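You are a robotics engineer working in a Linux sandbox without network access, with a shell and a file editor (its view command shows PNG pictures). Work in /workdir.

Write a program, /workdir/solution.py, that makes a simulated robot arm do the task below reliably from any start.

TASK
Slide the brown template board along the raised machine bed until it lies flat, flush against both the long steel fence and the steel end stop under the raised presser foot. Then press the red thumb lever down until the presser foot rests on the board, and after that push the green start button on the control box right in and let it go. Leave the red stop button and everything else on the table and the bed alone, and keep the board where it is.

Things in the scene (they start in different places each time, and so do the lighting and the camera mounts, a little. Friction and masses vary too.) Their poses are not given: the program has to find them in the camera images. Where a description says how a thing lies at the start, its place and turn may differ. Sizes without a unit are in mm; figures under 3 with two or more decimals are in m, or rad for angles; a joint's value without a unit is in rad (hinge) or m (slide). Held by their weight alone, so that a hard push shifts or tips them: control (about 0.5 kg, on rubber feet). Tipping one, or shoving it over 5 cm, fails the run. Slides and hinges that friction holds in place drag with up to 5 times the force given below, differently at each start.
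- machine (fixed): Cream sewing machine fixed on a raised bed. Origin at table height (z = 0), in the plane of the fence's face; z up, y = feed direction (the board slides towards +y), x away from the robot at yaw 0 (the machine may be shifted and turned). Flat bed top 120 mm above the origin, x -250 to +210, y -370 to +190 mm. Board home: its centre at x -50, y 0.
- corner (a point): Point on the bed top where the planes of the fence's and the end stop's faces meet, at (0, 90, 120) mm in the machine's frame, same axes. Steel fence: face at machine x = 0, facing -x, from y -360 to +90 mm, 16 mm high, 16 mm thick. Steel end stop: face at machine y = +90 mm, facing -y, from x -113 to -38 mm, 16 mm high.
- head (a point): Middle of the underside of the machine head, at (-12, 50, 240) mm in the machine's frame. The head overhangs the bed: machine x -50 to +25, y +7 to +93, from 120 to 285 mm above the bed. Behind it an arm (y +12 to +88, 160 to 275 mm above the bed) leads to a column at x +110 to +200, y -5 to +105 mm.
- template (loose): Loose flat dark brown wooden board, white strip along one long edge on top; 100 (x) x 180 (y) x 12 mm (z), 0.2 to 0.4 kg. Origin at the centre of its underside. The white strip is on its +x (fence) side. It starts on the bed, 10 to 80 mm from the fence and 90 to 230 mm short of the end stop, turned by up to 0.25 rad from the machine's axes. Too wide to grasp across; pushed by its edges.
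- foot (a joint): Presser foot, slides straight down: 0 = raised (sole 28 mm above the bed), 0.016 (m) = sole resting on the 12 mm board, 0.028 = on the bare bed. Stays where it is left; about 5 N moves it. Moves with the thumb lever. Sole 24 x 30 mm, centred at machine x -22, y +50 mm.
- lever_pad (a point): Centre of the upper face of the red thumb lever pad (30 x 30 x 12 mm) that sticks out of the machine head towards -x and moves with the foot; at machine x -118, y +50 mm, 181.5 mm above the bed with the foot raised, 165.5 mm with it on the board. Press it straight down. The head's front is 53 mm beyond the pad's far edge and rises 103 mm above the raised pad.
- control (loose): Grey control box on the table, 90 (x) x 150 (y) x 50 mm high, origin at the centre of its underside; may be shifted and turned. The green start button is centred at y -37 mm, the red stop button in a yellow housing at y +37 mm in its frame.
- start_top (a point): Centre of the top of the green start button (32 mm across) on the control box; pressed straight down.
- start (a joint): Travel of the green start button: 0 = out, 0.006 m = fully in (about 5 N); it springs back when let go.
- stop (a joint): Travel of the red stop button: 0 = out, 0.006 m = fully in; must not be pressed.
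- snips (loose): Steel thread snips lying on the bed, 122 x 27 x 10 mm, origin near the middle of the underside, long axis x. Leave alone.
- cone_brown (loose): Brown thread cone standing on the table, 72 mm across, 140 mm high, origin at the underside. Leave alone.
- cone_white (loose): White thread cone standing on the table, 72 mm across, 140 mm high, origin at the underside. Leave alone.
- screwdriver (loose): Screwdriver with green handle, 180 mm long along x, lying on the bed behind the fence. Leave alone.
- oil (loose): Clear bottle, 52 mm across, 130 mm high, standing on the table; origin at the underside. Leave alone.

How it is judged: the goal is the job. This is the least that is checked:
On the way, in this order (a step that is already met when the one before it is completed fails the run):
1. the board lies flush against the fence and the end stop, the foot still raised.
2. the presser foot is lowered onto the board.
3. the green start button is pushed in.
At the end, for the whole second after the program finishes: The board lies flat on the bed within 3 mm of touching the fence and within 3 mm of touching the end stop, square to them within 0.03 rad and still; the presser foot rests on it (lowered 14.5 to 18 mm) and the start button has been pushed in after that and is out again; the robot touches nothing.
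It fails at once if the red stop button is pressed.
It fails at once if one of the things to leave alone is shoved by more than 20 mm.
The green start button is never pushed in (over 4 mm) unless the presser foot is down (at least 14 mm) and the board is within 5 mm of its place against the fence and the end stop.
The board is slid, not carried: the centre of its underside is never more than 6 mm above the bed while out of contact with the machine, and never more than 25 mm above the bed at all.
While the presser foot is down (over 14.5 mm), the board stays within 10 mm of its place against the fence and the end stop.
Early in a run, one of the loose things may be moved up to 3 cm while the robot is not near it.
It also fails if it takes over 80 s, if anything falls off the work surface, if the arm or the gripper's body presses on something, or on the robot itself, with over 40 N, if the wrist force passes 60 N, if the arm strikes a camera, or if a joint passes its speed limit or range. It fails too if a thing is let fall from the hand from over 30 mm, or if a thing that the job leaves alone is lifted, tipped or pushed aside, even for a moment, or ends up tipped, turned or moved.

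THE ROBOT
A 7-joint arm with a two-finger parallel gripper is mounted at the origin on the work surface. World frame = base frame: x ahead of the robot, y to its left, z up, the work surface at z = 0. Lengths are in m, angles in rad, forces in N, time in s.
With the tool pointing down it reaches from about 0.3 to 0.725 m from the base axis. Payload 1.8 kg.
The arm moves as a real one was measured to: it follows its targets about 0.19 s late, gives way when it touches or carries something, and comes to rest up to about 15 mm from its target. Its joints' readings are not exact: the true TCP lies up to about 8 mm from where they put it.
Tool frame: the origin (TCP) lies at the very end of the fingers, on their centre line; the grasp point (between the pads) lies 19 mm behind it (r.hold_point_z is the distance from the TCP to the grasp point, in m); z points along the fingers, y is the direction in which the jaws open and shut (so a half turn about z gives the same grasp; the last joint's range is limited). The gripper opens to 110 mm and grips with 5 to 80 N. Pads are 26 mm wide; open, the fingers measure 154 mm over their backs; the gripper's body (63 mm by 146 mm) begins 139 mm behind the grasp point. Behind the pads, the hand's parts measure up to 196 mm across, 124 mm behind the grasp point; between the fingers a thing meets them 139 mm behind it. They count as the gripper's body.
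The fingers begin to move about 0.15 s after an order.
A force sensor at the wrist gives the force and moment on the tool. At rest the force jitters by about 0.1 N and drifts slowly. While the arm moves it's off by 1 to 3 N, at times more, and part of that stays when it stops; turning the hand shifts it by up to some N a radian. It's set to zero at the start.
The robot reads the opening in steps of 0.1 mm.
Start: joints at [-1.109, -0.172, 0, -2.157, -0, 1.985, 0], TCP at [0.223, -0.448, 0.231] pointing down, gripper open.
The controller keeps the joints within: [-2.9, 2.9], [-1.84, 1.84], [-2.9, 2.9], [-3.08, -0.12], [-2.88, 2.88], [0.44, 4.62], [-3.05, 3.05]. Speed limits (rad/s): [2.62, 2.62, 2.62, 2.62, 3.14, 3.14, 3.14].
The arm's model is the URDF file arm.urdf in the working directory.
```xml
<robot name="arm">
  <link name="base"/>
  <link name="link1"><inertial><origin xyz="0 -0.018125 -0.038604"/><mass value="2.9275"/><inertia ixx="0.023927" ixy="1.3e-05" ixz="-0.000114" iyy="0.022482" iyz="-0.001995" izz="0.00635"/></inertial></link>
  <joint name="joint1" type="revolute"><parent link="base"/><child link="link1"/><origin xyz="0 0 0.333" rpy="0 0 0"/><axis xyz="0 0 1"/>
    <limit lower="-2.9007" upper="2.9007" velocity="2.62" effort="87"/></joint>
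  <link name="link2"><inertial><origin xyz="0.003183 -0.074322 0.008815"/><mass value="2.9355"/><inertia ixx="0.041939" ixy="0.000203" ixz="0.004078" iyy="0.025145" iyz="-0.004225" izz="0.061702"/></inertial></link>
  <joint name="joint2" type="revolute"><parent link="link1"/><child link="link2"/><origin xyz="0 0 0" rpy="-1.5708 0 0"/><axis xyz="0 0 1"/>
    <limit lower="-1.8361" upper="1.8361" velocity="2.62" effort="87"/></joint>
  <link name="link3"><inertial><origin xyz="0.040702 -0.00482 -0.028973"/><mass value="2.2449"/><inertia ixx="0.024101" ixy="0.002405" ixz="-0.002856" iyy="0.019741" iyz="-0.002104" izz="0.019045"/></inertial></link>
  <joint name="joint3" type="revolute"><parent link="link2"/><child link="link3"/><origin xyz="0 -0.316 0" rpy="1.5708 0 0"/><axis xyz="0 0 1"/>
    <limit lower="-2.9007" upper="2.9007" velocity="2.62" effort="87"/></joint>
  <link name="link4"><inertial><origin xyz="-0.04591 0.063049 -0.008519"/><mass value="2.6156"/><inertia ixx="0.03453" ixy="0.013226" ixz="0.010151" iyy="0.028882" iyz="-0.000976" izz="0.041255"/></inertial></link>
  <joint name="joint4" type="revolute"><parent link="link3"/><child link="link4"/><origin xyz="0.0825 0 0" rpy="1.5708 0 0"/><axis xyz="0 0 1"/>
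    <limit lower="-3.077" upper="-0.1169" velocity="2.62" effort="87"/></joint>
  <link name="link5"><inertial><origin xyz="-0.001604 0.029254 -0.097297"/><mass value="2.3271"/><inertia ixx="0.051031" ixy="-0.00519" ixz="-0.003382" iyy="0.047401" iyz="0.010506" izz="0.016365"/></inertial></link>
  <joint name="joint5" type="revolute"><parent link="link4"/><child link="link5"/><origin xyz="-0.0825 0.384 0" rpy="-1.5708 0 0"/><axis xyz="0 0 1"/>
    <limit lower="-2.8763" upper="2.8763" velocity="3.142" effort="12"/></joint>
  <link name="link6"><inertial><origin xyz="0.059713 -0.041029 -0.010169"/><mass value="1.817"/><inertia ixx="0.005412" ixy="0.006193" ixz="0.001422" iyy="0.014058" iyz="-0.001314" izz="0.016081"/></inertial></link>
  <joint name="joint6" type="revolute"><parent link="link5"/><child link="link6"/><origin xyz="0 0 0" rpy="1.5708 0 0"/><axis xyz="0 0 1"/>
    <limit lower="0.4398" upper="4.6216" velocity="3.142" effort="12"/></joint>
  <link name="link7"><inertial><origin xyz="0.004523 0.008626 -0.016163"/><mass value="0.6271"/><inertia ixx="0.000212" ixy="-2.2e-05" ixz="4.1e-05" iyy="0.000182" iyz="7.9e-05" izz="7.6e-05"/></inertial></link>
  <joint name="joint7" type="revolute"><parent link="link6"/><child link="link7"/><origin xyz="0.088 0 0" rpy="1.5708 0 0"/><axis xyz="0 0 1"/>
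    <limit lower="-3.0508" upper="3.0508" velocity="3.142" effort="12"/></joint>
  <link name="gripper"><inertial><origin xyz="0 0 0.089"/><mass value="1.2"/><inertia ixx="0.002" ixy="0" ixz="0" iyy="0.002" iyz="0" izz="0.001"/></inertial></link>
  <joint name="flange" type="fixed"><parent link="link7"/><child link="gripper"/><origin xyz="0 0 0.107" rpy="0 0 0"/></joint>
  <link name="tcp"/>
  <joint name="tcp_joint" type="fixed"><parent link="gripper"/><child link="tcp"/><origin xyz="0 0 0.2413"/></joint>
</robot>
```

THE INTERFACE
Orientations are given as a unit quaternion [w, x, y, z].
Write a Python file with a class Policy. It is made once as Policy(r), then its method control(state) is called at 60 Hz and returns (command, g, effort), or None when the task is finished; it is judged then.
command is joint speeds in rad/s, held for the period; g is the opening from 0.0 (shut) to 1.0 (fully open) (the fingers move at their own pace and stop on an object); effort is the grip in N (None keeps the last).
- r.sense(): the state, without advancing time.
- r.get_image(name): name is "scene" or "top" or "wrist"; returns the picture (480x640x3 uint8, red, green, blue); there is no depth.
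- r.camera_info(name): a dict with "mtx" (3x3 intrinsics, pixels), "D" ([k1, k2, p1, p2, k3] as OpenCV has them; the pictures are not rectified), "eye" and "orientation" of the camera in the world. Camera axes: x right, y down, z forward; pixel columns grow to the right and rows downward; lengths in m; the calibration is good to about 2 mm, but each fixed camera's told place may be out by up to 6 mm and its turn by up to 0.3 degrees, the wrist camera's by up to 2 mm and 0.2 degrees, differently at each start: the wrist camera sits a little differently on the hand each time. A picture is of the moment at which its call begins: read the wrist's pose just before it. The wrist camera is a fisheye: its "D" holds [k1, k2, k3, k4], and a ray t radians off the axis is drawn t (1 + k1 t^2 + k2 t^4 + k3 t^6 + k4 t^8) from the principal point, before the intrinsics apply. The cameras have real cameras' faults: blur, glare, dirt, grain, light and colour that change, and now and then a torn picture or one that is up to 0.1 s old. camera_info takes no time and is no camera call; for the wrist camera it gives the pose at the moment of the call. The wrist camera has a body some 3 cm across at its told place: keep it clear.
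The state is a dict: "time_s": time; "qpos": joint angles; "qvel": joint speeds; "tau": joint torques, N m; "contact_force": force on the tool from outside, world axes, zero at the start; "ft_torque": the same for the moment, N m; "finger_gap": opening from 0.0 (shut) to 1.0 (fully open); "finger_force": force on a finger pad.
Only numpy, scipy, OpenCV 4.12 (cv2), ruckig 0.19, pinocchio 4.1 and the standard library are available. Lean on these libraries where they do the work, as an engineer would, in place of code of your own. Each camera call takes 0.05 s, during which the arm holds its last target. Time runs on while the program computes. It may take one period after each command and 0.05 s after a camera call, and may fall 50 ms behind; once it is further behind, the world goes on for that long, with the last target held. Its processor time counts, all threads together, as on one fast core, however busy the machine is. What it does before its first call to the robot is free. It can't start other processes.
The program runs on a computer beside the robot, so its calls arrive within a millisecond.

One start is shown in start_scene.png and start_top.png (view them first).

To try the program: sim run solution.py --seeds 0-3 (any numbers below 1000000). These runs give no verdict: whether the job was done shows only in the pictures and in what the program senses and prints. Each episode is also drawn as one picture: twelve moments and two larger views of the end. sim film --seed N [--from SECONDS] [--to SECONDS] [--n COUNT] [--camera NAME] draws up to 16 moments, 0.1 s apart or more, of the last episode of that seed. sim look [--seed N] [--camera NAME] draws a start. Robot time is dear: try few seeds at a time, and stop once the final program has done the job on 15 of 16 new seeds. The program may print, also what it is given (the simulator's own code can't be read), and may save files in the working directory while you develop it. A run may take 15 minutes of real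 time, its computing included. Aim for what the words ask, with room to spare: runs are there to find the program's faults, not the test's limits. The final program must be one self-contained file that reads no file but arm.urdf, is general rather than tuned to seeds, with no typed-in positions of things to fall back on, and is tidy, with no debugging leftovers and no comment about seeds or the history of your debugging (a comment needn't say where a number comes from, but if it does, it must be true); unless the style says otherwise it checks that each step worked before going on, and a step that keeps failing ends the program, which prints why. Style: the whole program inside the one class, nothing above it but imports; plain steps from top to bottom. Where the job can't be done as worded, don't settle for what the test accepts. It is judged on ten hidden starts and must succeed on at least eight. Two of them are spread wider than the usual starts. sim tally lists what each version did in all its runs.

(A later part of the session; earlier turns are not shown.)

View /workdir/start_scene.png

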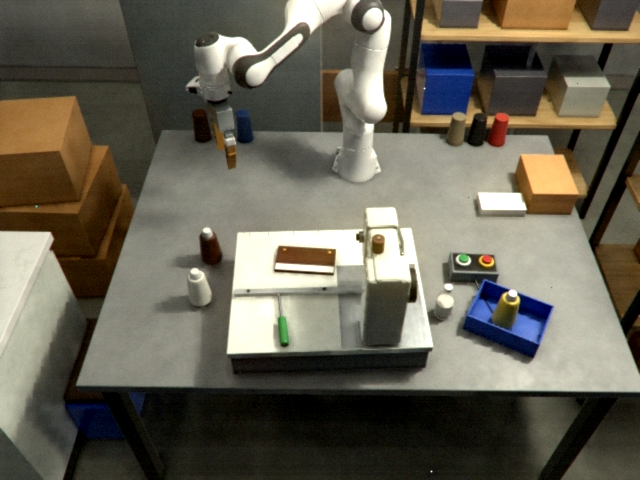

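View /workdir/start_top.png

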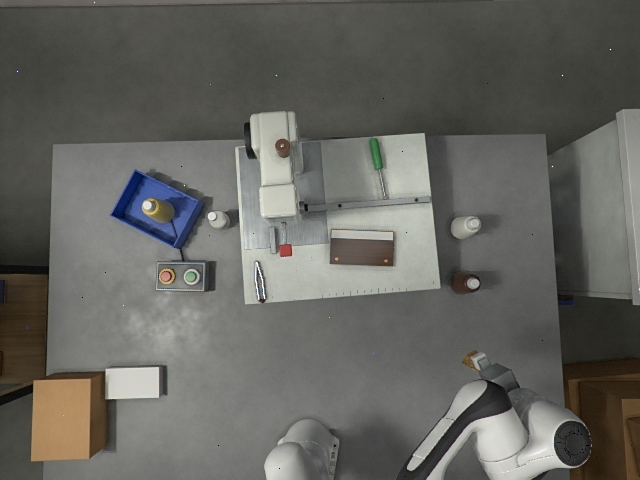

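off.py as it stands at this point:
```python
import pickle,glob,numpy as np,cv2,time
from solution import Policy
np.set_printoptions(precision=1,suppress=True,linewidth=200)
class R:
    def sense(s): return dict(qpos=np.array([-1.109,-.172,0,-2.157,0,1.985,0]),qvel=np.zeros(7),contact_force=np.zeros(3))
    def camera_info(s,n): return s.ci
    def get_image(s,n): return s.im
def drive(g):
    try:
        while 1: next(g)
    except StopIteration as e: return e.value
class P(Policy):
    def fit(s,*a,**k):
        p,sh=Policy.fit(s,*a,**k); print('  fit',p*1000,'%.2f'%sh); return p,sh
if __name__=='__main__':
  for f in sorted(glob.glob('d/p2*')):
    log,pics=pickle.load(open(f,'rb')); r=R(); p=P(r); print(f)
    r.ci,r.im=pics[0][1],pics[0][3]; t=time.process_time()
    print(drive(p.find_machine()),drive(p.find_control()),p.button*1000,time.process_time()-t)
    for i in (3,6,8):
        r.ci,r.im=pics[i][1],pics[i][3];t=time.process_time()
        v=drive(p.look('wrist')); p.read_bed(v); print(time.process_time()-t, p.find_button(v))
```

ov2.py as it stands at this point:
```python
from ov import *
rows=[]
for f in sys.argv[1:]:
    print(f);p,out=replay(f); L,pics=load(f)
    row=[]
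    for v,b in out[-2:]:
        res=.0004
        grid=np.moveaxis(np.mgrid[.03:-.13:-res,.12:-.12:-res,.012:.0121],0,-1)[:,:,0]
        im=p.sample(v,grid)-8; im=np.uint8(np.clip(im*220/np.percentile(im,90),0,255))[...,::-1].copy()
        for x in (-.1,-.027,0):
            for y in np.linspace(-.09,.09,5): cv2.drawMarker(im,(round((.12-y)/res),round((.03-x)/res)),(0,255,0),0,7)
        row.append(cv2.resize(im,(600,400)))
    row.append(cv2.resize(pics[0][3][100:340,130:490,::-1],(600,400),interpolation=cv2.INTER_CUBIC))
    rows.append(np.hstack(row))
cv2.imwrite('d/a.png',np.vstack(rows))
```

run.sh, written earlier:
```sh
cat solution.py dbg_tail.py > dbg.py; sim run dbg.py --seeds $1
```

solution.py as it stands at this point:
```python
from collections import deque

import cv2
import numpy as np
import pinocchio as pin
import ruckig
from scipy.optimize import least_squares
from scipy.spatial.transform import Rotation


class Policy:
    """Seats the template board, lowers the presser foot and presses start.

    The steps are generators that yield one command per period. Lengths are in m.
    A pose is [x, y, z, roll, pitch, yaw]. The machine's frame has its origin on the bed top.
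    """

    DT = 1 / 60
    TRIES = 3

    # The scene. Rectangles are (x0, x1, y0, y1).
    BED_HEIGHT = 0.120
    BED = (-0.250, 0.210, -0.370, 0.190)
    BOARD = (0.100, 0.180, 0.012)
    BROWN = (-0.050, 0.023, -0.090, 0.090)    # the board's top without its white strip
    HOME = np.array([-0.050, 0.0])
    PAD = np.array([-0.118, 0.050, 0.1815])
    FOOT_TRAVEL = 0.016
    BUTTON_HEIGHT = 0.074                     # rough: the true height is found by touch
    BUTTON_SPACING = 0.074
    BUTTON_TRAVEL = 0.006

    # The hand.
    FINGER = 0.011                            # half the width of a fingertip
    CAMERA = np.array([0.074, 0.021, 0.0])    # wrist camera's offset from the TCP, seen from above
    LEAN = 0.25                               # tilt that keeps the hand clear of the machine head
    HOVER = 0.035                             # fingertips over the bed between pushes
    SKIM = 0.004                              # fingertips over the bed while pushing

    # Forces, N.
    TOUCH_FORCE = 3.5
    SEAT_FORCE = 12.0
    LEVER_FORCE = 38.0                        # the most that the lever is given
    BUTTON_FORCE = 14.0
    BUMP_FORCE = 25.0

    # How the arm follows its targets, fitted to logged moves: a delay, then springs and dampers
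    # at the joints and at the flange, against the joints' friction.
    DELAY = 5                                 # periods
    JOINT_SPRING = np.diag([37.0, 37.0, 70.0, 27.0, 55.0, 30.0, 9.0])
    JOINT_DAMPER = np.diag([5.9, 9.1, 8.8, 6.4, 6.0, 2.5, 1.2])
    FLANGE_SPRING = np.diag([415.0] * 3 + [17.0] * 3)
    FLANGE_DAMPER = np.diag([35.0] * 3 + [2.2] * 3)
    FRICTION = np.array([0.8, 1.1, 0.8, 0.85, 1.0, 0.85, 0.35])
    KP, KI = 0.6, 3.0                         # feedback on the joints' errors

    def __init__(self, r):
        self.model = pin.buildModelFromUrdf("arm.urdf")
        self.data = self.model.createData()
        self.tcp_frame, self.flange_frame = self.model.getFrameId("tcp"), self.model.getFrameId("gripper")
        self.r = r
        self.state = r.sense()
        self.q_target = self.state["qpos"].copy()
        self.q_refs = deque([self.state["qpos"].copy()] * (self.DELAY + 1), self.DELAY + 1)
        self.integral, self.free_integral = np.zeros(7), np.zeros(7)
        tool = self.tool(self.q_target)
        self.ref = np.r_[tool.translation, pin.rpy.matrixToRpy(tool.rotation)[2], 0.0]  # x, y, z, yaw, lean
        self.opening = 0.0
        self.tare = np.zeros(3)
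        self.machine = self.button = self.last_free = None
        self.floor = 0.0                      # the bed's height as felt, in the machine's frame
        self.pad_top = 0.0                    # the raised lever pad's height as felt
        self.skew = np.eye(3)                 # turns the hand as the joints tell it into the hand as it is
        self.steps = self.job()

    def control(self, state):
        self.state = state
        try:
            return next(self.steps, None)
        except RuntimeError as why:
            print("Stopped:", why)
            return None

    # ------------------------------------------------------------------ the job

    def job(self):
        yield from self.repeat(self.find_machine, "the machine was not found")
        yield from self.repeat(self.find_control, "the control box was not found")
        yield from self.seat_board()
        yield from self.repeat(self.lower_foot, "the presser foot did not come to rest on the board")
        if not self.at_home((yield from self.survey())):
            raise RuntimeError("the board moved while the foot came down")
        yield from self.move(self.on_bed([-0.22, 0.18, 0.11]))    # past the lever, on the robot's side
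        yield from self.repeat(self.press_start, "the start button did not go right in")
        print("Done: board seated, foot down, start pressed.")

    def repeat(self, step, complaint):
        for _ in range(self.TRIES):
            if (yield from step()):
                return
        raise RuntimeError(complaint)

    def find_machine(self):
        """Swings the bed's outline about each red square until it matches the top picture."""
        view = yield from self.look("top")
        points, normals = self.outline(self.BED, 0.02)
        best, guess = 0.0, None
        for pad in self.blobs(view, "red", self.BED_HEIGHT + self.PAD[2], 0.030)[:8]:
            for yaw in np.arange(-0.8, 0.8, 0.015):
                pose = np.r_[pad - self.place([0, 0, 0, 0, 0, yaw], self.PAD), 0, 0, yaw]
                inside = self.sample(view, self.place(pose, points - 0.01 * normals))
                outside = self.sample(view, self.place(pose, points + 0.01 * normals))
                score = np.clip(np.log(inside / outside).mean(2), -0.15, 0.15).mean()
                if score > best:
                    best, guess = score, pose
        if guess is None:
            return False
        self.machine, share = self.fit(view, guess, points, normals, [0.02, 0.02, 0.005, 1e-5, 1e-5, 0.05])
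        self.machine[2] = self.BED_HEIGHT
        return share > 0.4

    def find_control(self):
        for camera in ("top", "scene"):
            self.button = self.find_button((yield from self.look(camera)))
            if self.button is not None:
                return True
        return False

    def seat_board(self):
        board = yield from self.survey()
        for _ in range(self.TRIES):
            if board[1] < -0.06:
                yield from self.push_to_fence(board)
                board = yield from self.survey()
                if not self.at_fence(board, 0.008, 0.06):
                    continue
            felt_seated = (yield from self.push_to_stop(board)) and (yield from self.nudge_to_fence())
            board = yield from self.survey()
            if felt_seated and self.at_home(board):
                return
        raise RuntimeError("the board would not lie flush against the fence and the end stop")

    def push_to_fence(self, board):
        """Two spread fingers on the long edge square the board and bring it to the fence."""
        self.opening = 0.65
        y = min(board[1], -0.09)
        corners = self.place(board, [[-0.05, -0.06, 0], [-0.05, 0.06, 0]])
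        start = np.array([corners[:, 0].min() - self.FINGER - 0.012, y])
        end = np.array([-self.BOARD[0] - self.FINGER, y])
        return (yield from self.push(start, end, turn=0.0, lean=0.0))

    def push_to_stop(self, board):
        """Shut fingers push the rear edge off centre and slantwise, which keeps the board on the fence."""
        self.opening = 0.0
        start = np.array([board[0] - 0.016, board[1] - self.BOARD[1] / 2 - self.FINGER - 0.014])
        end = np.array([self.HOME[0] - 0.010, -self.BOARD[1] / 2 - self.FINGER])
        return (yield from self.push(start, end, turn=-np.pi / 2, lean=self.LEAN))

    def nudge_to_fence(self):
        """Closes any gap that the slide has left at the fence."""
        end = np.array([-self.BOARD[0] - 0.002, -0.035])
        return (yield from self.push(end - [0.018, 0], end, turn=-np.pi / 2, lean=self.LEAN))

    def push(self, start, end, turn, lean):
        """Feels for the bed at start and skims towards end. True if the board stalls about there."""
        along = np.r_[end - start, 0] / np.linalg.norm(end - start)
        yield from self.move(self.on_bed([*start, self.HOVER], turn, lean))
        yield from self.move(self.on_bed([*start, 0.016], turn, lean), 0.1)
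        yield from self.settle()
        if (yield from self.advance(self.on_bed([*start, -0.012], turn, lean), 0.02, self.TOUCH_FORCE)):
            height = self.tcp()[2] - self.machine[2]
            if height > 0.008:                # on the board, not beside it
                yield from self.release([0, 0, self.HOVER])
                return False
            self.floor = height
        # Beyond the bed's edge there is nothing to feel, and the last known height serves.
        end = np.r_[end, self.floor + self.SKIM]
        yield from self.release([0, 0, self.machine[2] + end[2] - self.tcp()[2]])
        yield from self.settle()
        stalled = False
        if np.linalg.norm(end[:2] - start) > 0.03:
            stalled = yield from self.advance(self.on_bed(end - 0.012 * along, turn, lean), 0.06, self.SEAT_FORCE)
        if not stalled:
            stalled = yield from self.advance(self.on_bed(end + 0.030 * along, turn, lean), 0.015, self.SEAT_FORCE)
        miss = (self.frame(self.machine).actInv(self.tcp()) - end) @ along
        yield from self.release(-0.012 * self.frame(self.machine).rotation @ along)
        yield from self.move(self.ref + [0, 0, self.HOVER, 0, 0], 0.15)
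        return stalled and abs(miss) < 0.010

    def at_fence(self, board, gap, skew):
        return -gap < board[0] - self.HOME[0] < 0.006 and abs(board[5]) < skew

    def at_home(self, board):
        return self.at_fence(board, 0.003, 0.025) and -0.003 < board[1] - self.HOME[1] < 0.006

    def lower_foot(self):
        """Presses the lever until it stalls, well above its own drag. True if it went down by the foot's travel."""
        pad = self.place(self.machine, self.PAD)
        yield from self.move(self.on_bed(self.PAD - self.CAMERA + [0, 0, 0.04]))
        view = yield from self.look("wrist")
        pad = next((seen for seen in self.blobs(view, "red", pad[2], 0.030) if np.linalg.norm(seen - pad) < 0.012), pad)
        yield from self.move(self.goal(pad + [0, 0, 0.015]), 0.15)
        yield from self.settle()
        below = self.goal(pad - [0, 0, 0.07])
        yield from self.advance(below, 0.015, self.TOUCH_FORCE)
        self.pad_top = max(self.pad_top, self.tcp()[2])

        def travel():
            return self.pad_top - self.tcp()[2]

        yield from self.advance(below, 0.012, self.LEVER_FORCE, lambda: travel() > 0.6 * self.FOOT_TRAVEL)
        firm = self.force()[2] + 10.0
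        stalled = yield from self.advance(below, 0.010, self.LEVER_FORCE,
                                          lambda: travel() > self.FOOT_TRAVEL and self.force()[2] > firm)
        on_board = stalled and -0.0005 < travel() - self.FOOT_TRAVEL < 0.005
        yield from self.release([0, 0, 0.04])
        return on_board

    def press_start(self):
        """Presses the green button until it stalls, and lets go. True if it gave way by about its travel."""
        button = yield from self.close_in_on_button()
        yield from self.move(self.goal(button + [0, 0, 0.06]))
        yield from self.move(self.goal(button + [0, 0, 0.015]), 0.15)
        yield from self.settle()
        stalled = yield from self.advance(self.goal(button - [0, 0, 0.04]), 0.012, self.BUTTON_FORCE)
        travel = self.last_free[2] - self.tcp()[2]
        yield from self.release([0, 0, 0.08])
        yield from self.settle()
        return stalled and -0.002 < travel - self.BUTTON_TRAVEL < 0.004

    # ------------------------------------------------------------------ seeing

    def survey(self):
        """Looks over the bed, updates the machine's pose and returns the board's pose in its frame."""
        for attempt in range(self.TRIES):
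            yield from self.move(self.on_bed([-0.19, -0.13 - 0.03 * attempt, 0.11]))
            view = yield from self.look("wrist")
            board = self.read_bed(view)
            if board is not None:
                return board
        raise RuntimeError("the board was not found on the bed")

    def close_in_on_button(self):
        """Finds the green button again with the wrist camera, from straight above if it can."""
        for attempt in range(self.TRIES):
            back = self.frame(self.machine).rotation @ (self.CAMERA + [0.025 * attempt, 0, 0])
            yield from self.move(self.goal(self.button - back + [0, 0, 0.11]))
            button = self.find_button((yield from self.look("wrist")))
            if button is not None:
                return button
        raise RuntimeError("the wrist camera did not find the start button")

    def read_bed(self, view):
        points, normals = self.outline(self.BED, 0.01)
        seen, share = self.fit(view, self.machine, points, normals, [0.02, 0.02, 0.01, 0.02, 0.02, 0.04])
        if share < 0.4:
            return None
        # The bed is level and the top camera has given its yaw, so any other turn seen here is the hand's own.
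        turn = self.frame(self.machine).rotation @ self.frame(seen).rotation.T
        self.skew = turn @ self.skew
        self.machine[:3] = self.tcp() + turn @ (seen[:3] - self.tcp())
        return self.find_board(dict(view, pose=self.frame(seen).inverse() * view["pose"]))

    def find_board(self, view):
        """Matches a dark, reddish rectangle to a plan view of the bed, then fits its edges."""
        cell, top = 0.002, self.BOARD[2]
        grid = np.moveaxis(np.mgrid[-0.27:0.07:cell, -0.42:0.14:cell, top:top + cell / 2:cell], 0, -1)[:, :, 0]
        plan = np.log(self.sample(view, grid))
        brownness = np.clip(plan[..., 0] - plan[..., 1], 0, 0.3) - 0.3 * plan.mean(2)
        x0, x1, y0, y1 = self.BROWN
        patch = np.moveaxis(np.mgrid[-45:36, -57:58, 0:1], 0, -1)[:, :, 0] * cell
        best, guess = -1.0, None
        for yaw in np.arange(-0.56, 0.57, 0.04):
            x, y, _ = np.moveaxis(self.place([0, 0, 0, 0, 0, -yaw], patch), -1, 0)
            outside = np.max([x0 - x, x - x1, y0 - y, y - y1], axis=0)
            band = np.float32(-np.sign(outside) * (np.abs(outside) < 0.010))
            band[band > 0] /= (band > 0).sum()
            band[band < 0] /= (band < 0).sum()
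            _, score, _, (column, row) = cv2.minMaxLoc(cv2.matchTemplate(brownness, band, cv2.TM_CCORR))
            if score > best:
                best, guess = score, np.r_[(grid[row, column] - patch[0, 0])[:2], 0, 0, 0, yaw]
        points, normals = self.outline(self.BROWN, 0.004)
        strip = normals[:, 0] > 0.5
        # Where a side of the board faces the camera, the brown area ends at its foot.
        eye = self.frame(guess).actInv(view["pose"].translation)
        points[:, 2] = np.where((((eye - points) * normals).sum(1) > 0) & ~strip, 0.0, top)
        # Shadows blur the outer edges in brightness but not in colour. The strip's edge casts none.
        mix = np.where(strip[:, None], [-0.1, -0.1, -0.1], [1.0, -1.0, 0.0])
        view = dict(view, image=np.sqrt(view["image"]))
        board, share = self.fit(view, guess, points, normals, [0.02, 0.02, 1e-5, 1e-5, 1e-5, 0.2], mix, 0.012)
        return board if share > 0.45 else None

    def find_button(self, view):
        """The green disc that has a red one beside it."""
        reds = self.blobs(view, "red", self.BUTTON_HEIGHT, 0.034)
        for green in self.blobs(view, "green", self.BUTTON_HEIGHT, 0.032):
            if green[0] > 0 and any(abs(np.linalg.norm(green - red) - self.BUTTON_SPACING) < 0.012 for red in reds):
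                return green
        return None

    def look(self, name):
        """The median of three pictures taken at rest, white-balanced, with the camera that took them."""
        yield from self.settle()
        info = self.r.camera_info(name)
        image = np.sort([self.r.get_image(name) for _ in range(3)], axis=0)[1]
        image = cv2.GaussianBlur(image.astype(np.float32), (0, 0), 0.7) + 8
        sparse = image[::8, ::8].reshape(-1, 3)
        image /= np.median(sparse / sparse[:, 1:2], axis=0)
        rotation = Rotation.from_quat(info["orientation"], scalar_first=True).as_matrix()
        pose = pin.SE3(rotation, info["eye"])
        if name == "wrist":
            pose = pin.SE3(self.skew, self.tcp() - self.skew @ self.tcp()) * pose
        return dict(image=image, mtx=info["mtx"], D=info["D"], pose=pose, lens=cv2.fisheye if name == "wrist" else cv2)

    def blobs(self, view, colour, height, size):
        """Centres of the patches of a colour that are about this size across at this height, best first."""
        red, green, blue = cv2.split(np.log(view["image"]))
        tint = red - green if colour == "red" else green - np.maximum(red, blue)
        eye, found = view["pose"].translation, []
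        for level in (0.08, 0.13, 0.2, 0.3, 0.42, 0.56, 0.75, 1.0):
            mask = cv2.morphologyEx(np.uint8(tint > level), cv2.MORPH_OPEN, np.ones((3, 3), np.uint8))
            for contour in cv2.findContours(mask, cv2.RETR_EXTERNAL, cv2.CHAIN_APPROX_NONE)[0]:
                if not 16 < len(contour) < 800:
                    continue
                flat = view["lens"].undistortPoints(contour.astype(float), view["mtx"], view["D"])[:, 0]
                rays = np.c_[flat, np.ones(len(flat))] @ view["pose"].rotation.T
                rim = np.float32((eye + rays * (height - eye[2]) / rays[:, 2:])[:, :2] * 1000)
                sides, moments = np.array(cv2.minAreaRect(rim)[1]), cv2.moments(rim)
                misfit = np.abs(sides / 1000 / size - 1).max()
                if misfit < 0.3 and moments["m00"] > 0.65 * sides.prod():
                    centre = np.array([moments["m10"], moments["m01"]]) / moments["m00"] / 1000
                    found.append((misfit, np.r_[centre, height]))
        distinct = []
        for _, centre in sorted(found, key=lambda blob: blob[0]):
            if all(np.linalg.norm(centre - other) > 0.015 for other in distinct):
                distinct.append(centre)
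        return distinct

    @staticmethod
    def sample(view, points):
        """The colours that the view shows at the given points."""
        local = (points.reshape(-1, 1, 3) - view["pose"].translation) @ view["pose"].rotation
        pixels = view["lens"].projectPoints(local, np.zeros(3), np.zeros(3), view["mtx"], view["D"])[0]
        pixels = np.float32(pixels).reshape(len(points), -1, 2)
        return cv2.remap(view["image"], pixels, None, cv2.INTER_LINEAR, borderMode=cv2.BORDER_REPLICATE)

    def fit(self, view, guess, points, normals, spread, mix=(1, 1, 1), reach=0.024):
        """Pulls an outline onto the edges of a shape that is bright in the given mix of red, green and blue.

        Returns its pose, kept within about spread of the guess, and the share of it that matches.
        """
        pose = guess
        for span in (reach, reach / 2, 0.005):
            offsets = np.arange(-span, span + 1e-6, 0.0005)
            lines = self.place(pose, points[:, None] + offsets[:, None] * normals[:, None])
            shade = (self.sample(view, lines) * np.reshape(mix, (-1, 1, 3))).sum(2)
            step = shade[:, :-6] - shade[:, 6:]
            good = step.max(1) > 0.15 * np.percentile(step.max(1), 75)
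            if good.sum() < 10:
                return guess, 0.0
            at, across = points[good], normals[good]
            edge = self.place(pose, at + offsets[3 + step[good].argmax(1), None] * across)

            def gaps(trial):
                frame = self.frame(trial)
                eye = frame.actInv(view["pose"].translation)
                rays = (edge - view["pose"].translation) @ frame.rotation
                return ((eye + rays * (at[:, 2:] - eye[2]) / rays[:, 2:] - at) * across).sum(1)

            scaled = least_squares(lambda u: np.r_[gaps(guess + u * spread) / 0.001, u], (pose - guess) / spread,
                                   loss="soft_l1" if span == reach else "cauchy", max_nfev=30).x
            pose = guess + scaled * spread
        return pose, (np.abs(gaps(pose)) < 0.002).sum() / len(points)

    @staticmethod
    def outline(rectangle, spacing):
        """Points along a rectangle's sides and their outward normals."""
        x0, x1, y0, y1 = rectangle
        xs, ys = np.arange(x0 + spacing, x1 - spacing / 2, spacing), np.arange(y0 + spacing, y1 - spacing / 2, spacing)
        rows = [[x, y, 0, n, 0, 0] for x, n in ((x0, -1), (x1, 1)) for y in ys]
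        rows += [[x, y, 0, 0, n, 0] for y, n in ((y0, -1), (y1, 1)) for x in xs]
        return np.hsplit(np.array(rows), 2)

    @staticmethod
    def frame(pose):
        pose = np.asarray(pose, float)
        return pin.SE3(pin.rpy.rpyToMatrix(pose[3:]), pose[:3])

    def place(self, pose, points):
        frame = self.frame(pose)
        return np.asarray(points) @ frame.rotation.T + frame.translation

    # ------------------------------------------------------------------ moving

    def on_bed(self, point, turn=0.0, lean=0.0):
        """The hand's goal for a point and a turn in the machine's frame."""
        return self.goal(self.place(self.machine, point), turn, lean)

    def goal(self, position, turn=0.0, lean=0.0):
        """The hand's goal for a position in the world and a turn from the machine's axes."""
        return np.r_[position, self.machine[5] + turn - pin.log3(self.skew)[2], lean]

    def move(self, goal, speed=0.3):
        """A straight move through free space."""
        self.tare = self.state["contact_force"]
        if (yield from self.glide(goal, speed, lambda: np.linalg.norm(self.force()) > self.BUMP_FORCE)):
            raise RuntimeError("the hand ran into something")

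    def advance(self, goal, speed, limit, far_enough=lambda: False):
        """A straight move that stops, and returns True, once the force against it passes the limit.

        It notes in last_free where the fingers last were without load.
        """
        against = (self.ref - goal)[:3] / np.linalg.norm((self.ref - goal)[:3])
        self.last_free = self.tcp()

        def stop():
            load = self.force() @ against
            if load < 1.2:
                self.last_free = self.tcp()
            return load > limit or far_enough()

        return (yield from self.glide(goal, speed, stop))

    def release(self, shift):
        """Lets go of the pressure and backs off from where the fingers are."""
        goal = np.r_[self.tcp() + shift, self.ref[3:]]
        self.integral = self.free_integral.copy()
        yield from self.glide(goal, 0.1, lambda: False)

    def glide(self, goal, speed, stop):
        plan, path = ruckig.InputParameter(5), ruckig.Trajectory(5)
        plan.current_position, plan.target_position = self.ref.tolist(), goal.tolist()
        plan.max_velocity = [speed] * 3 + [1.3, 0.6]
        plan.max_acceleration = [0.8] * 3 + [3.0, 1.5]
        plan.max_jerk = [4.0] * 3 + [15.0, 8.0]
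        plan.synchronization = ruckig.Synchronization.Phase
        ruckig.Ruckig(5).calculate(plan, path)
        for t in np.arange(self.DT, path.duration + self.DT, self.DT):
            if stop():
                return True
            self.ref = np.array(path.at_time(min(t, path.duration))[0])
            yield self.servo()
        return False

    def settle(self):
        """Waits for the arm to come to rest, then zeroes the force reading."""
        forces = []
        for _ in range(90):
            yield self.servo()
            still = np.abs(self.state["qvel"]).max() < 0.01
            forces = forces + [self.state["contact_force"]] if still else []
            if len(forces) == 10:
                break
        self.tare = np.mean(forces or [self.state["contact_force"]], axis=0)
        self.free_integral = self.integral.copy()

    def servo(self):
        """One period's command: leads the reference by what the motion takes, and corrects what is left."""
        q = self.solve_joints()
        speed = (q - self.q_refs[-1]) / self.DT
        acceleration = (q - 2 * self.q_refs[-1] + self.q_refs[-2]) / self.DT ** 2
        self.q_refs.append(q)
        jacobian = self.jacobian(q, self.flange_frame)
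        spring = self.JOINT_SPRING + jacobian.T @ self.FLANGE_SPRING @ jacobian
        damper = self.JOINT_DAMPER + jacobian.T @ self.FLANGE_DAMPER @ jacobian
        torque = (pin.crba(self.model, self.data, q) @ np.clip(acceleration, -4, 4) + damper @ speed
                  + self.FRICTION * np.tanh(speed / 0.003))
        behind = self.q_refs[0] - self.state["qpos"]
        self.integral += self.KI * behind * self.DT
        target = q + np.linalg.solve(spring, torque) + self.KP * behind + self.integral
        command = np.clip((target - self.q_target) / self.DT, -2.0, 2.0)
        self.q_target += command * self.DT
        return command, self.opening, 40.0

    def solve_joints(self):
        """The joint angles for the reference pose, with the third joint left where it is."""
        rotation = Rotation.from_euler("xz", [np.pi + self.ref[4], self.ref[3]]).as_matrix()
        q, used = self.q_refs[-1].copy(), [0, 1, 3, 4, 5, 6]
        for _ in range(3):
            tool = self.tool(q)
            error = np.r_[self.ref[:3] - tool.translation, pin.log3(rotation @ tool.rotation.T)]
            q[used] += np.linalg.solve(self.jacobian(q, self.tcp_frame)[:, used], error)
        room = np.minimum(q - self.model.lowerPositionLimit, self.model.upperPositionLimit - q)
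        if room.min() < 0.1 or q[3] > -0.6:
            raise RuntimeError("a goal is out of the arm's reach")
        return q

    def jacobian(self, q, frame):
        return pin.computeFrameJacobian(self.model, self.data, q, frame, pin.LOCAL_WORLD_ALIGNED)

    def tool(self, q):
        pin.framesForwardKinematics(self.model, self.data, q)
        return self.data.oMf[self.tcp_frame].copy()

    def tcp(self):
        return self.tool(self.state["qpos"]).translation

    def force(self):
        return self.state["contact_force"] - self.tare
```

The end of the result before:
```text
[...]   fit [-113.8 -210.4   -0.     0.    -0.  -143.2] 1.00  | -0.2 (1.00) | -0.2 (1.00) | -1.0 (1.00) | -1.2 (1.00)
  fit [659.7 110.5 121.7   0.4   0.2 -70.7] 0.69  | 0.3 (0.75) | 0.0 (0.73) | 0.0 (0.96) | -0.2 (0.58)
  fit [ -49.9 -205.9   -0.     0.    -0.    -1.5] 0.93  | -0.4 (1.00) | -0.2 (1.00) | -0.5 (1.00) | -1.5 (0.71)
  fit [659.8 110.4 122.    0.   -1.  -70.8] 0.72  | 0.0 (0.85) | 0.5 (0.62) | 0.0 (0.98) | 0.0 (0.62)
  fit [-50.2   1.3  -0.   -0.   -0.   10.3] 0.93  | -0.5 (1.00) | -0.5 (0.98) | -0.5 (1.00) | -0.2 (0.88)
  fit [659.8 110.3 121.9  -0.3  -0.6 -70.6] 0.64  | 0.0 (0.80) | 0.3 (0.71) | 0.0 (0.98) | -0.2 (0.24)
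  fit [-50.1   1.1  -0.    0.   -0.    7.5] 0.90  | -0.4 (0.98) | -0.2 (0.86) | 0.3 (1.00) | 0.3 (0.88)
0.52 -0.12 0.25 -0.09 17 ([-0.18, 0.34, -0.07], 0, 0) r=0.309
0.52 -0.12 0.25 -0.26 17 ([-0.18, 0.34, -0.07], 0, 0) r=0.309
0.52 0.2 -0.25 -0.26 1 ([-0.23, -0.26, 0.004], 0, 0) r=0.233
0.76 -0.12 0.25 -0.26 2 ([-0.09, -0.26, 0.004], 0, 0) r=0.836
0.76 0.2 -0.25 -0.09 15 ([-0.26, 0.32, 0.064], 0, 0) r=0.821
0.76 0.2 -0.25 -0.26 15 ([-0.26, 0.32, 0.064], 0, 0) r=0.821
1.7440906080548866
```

```bash
cd /workdir; python3 - <<'E'
s=open('solution.py').read()
def rep(a,b):
    global s
    assert s.count(a)==1,(s.count(a),a); s=s.replace(a,b)
rep('''            if felt_seated and self.at_home(board):
''','''            fence_gap, stop_gap = 1000 * (self.HOME - board[:2])
            print(f"Board: {fence_gap:.1f} mm from the fence, {stop_gap:.1f} mm from the stop, {board[5]:.3f} rad askew.")
            if felt_seated and self.at_home(board):
''')
rep('''        on_board = stalled''','''        print(f"Lever: down {1000 * travel():.1f} mm under {self.force()[2]:.0f} N.")
        on_board = stalled''')
rep('''        yield from self.release([0, 0, 0.08])
''','''        print(f"Start button: in {1000 * travel:.1f} mm under {self.force()[2]:.0f} N.")
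        yield from self.release([0, 0, 0.08])
''')
rep("room.min() < 0.1 ","room.min() < 0.05 ")
open('solution.py','w').write(s)
E
sh run.sh 10-13
```

```text
seed 10: ran (50.52 s, 0.33 s of it while the program computed)
  peaks (forces smoothed over 0.04 s; joint_speed as a share of its limit): {'wrist_N': 22.7, 'joint_speed': 0.5}
  printed:
      0.3 fit [ 644.9 -101.8  114.     0.     0.   -60.2] 0.92
      0.7 button [475.2 253.8  74. ]
      2.5 fit [ 642.4 -102.   119.4  -11.6   -3.5  -26.5] 0.69
      2.5 fit [-105.6 -205.1   -0.     0.    -0.   170.9] 0.88
      5.2   adv lim 3.5 True [-187.1 -205.7    2.1] [-1.1  0.3  4.2] trav 0.4
      7.0   adv lim 12.0 False [-122.3 -205.2    6.3] [ 0.5 -0.1  0.2] trav 0.3
      8.8   adv lim 12.0 True [-110.4 -204.8    6.3] [-12.2   0.1   3.9] trav 1.1
     11.6 fit [ 646.1 -107.9  120.5    2.5    0.4  -60.3] 0.68
     11.6 fit [ -49.2 -209.2   -0.     0.    -0.    -0.2] 0.86
     15.2   adv lim 3.5 True [ -65.3 -324.3    2.8] [-1.4  0.7  4.2] trav 0.6
     19.5   adv lim 12.0 False [ -60.4 -112.3    6.7] [-0.4  0.2  0. ] trav 0.2
     21.3   adv lim 12.0 True [ -60.  -100.2    7. ] [ -1.3 -12.1  -1.2] trav 1.3
     26.0   adv lim 3.5 True [-121.6  -34.4    2.5] [-1.4  0.6  3.6] trav 0.5
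     28.6   adv lim 12.0 True [-100.7  -34.6    6.4] [-12.2   0.5   6.4] trav 0.9
     31.9 fit [ 645.9 -107.6  119.9   -2.4   -0.5  -59.7] 0.69
     31.9 fit [-48.9   0.4  -0.   -0.   -0.   -3.9] 0.93
    Board: -1.1 mm from the fence, -0.4 mm from the stop, -0.004 rad askew.
     35.6   adv lim 3.5 True [-117.3   50.   183.6] [-0.9  0.3  3.7] trav 0.5
     36.7   adv lim 38.0 True [-117.2   50.   173.7] [-2.6  0.7 11.3] trav 10.2
     37.9   adv lim 38.0 True [-117.1   50.   166.4] [-5.1  1.4 21.4] trav 7.3
    Lever: down 17.3 mm under 21 N.
     40.0 fit [ 646.  -107.7  120.4    1.3    0.3  -60.5] 0.62
     40.0 fit [-49.    0.7  -0.    0.   -0.   -3.8] 0.94
     43.1 button [478.5 255.1  74. ]
     47.9   adv lim 14.0 True [-188.1  353.   -52.7] [-2.4 -1.  14. ] trav 7.2
    Start button: in 7.2 mm under 14 N.
    Done: board seated, foot down, start pressed.
    d/r_1799223801037.pkl
seed 11: ran (49.04 s, 0.36 s of it while the program computed)
  peaks (forces smoothed over 0.04 s; joint_speed as a share of its limit): {'wrist_N': 23.46, 'joint_speed': 0.51}
  printed:
      0.3 fit [532.  -83.4 118.5   0.   -0.  -22.5] 0.66
      0.7 button [375.4 247.5  74. ]
      2.5 fit [535.5 -86.1 119.1 -12.4  -2.9   3. ] 0.69
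      2.5 fit [-102.9 -113.6   -0.    -0.    -0.  -160.4] 1.00
      5.2   adv lim 3.5 True [-184.8 -113.5    1.9] [-1.1  0.9  3.9] trav 0.6
      7.0   adv lim 12.0 False [-122.3 -113.5    5.9] [0.  0.4 0.4] trav 0.3
      8.9   adv lim 12.0 True [-108.5 -113.6    5.8] [-12.1  -1.4   4.7] trav 1.3
     11.7 fit [538.3 -89.7 119.7  -0.4   0.5 -22.5] 0.67
     11.7 fit [ -49.  -105.8   -0.    -0.    -0.    -1. ] 0.98
     15.3   adv lim 3.5 True [ -65.2 -220.8    2.6] [-1.9  1.1  4.8] trav 0.5
     17.9   adv lim 12.0 False [ -60.7 -112.4    6.6] [-0.6 -0.4  0.1] trav 0.3
     19.7   adv lim 12.0 True [-60.  -98.8   6.8] [ -1.9 -12.   -1.5] trav 1.1
     24.0   adv lim 3.5 True [-120.8  -34.6    2.5] [-3.1  1.3  6.7] trav 0.8
     26.6   adv lim 12.0 True [-98.7 -34.9   6.2] [-12.1   1.4   8. ] trav 1.0
     29.8 fit [538.6 -89.7 120.1  -0.7  -0.  -22.9] 0.70
     29.8 fit [-48.7   1.3  -0.   -0.   -0.   -2.9] 0.93
    Board: -1.3 mm from the fence, -1.3 mm from the stop, -0.003 rad askew.
     33.8   adv lim 3.5 True [-115.4   50.5  183.4] [-1.2  0.1  3.9] trav 0.4
     34.9   adv lim 38.0 True [-115.1   50.4  173.5] [-3.3  0.6 11.3] trav 9.9
     36.0   adv lim 38.0 True [-115.    50.5  166.3] [-6.9  0.7 21.6] trav 7.2
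    Lever: down 17.1 mm under 22 N.
     38.2 fit [538.5 -89.8 120.1   0.4  -0.2 -22.3] 0.62
     38.2 fit [-48.8   1.6  -0.   -0.   -0.   -3.8] 0.93
     41.6 button [386.2 249.1  74. ]
     46.4   adv lim 14.0 True [-159.4  336.   -52.7] [-2.9 -2.4 14.3] trav 7.1
    Start button: in 7.1 mm under 14 N.
    Done: board seated, foot down, start pressed.
    d/r_1799223797044.pkl
seed 12: ran (51.16 s, 0.36 s of it while the program computed)
  peaks (forces smoothed over 0.04 s; joint_speed as a share of its limit): {'wrist_N': 23.45, 'joint_speed': 0.57}
  printed:
      0.3 fit [568.9  54.4 113.2   0.    0.  -53.1] 0.90
      0.7 button [381.9 344.5  74. ]
      2.9 fit [569.   49.2 123.1  -3.   -7.9 -23.7] 0.68
      2.9 fit [-114.5 -190.9    0.     0.    -0.  -189.7] 1.00
      5.8   adv lim 3.5 True [-197.7 -191.    -0.1] [-0.8  0.5  3.6] trav 0.4
      7.9   adv lim 12.0 False [-121.8 -191.     3.9] [ 0.3 -0.1  0.4] trav 0.2
      9.5   adv lim 12.0 True [-112.3 -190.9    3.9] [-12.3  -0.8   5.5] trav 1.1
     12.3 fit [571.6  43.4 121.9  -0.1   0.6 -53.2] 0.66
     12.3 fit [ -49.9 -184.4   -0.     0.    -0.     1.7] 1.00
     16.0   adv lim 3.5 True [ -65.8 -299.5    0.7] [-1.7  0.9  3.9] trav 0.5
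     19.9   adv lim 12.0 False [ -60.5 -112.3    4.6] [-0.2  0.1  0. ] trav 0.3
     21.8   adv lim 12.0 True [-59.7 -97.5   4.6] [ -2.2 -11.9   1.2] trav 1.1
     26.4   adv lim 3.5 True [-121.2  -35.     0.5] [-3.5 -0.   6.3] trav 0.7
     28.8   adv lim 12.0 True [-102.7  -35.     4.3] [-12.1   0.7   8. ] trav 0.9
     32.0 fit [571.6  43.4 121.8  -0.5   0.4 -52.8] 0.68
     32.0 fit [-50.    2.1  -0.   -0.   -0.    2.9] 0.91
    Board: 0.0 mm from the fence, -2.1 mm from the stop, 0.003 rad askew.
     36.5   adv lim 3.5 True [-117.8   52.3  181.7] [-1.1 -0.   3.8] trav 0.4
     37.5   adv lim 38.0 True [-117.5   52.4  171.9] [-3.7 -0.  11.4] trav 9.8
     38.6   adv lim 38.0 True [-117.3   52.4  164.5] [-7.8 -0.8 21.5] trav 7.4
    Lever: down 17.2 mm under 22 N.
     40.8 fit [571.9  43.4 122.2   0.8  -0.  -53.8] 0.65
     40.8 fit [-50.3   1.8  -0.   -0.   -0.    3.2] 0.93
     43.8 button [384.9 342.8  74. ]
     48.5   adv lim 14.0 True [-202.2  289.7  -54.7] [-2.7 -1.8 14.1] trav 7.0
    Start button: in 7.0 mm under 14 N.
    Done: board seated, foot down, start pressed.
    d/r_1799223800674.pkl
seed 13: ran (51.3 s, 0.37 s of it while the program computed)
  peaks (forces smoothed over 0.04 s; joint_speed as a share of its limit): {'wrist_N': 23.08, 'joint_speed': 0.51}
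  printed:
      0.3 fit [682.8 -53.4 119.2   0.   -0.  -32.9] 0.88
      0.7 button [539.9 289.6  74. ]
      2.6 fit [677.5 -59.9 121.7 -13.2  -6.9  -2.4] 0.69
      2.6 fit [-130.  -177.4   -0.     0.    -0.   163.9] 0.97
      5.4   adv lim 3.5 True [-211.9 -177.3    0.3] [-1.2  0.6  3.6] trav 0.5
      7.7   adv lim 12.0 False [-122.1 -177.3    4.4] [ 0.2 -0.1 -0.2] trav 0.3
      9.4   adv lim 12.0 True [-111.9 -177.1    4.5] [-12.3  -0.1   3.6] trav 1.2
     12.2 fit [680.3 -64.7 122.3   1.9  -0.2 -33.1] 0.66
     12.2 fit [ -49.4 -184.    -0.     0.    -0.    -1.6] 1.00
     16.0   adv lim 3.5 True [ -65.2 -299.3    1.2] [-1.5  0.7  3.9] trav 0.7
     20.0   adv lim 12.0 False [ -60.5 -112.4    5.1] [ 0.2  0.2 -0.1] trav 0.3
     21.9   adv lim 12.0 True [-60.  -97.7   5.3] [ -1.2 -12.   -0.9] trav 1.4
     26.7   adv lim 3.5 True [-121.4  -34.4    0.7] [-2.9  0.8  6.4] trav 0.9
     29.3   adv lim 12.0 True [-101.8  -34.6    4.6] [-12.4  -0.7   6.2] trav 0.8
     32.5 fit [680.2 -64.9 121.9  -0.4  -0.4 -33.2] 0.69
     32.5 fit [-49.6   0.8  -0.   -0.   -0.    2.6] 0.91
    Board: -0.4 mm from the fence, -0.8 mm from the stop, 0.003 rad askew.
     36.4   adv lim 3.5 True [-117.2   50.9  182. ] [-0.9  0.3  3.5] trav 0.2
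     37.4   adv lim 38.0 True [-116.9   50.8  172.1] [-3.6  0.4 11.3] trav 9.9
     38.6   adv lim 38.0 True [-116.9   50.8  164.7] [-6.4  1.1 21.4] trav 7.4
    Lever: down 17.3 mm under 21 N.
     40.8 fit [680.2 -64.8 121.6  -0.8   1.1 -33.2] 0.61
     40.8 fit [-49.6   0.7  -0.   -0.   -0.    2.8] 0.92
     43.9 button [541.7 285.   74. ]
     48.6   adv lim 14.0 True [-149.5  345.7  -54.1] [-3.2 -1.6 14.2] trav 7.3
    Start button: in 7.3 mm under 14 N.
    Done: board seated, foot down, start pressed.
    d/r_1799223800255.pkl
seed 10 drawn, picture: /workdir/pics/film_14_10.png
seed 11 drawn, picture: /workdir/pics/film_14_11.png
seed 12 drawn, picture: /workdir/pics/film_14_12.png
seed 13 drawn, picture: /workdir/pics/film_14_13.png
4 run
```

```bash
cd /workdir; cat > stress.py <<'E'
from off import *
import pinocchio as pin
rng=np.random.default_rng(0)
def deg(im,k):
    f=im.astype(np.float32)
    if k=='dark': f=f*.4+rng.normal(0,3,f.shape)
    if k=='bright': f=f*1.5
    if k=='haze': f=f*.6+80
    if k=='warm': f=f*[1.15,1,.8]
    if k=='cold': f=f*[.82,1,1.15]
    if k=='blur': f=cv2.GaussianBlur(f,(0,0),1.3)
    return np.uint8(np.clip(f,0,255))
for f in sorted(glob.glob('d/r_*')):
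    L,pics,ev=pickle.load(open(f,'rb')); base=None; txt=''
    for k in ('none','dark','bright','haze','warm','cold','blur'):
        r=R(); p=Policy(r); vals=[]; fail=[]
        for i,(name,t,ci,im,mach) in enumerate(pics):
            r.ci,r.im=ci,deg(im,k); p.tcp=lambda:L[np.searchsorted(L[:,0],t)-1,1:4]
            if i==0:
                if not drive(p.find_machine()): fail.append('machine'); break
                continue
            v=drive(p.look(name)); loc=p.frame(p.machine).actInv(p.tcp())
            if name=='top' or loc[1]>.15: b=p.find_button(v); w=name+'button'
            elif loc[2]>.18: pad=p.place(p.machine,p.PAD); b=next((x for x in p.blobs(v,'red',pad[2],.03) if np.linalg.norm(x-pad)<.012),None); w='pad'
            else:
                b=p.read_bed(v); w='board'
                if b is not None and abs(b[1])<.02 and not p.at_home(b): fail.append('home')
            if b is None: fail.append(w); b=np.full(3,np.nan)
            vals.append(b[:2])
        if base is None: base=np.array(vals)
        txt+=' %s %.1f%s'%(k,np.nanmax(abs(np.array(vals)-base))*1000 if vals else -1,fail or '')
    print(f[-9:],txt,flush=True)
E
python3 stress.py; python3 ov2.py d/r_1799223797044.pkl d/r_1799223800674.pkl | grep -A1 d/r
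```

View /workdir/d/a.png

```text
10226.pkl  none 0.0 dark 2.1 bright 1.7 haze 1.4 warm 0.3 cold 1.6 blur 2.2
02506.pkl  none 0.0 dark 0.9 bright 0.9 haze 0.5['topbutton'] warm 0.7 cold 0.4 blur 1.0
51259.pkl  none 0.0 dark 2.2 bright 0.3['topbutton'] haze 0.6['topbutton'] warm 0.4 cold 0.4 blur 0.5
51295.pkl  none 0.0 dark 2.2 bright 1.5 haze 0.8 warm 0.2 cold 0.2 blur 0.8
51871.pkl  none 0.0 dark 0.9 bright 0.7 haze 1.5 warm 0.6 cold 0.5 blur 0.6
52394.pkl  none 0.0 dark 1.9 bright 0.5 haze 0.4 warm 0.4 cold 0.4 blur 0.6
97044.pkl  none 0.0 dark 1.2 bright 1.7 haze 0.5 warm 0.3 cold 0.8 blur 1.3
00255.pkl  none 0.0 dark 0.6['topbutton'] bright 0.4 haze 0.5['topbutton'] warm 1.0 cold 0.3 blur 0.7['topbutton']
00674.pkl  none 0.0 dark 1.9 bright 0.2 haze 1.1 warm 0.2 cold 1.1 blur 2.0
01037.pkl  none 0.0 dark 0.9 bright 2.3 haze 0.9['topbutton'] warm 0.4 cold 0.3 blur 3.1
d/r_1799223797044.pkl
  fit [531.9 -83.5 118.6   0.    0.  -22.2] 0.65  | 0.5 (0.96) | 0.3 (0.70) | -1.0 (0.59) | 0.0 (1.00)
--
d/r_1799223800674.pkl
  fit [569.   54.4 113.8   0.    0.  -53.5] 0.89  | 0.0 (1.00) | 0.0 (0.63) | 0.0 (1.00) | 0.0 (1.00)
```

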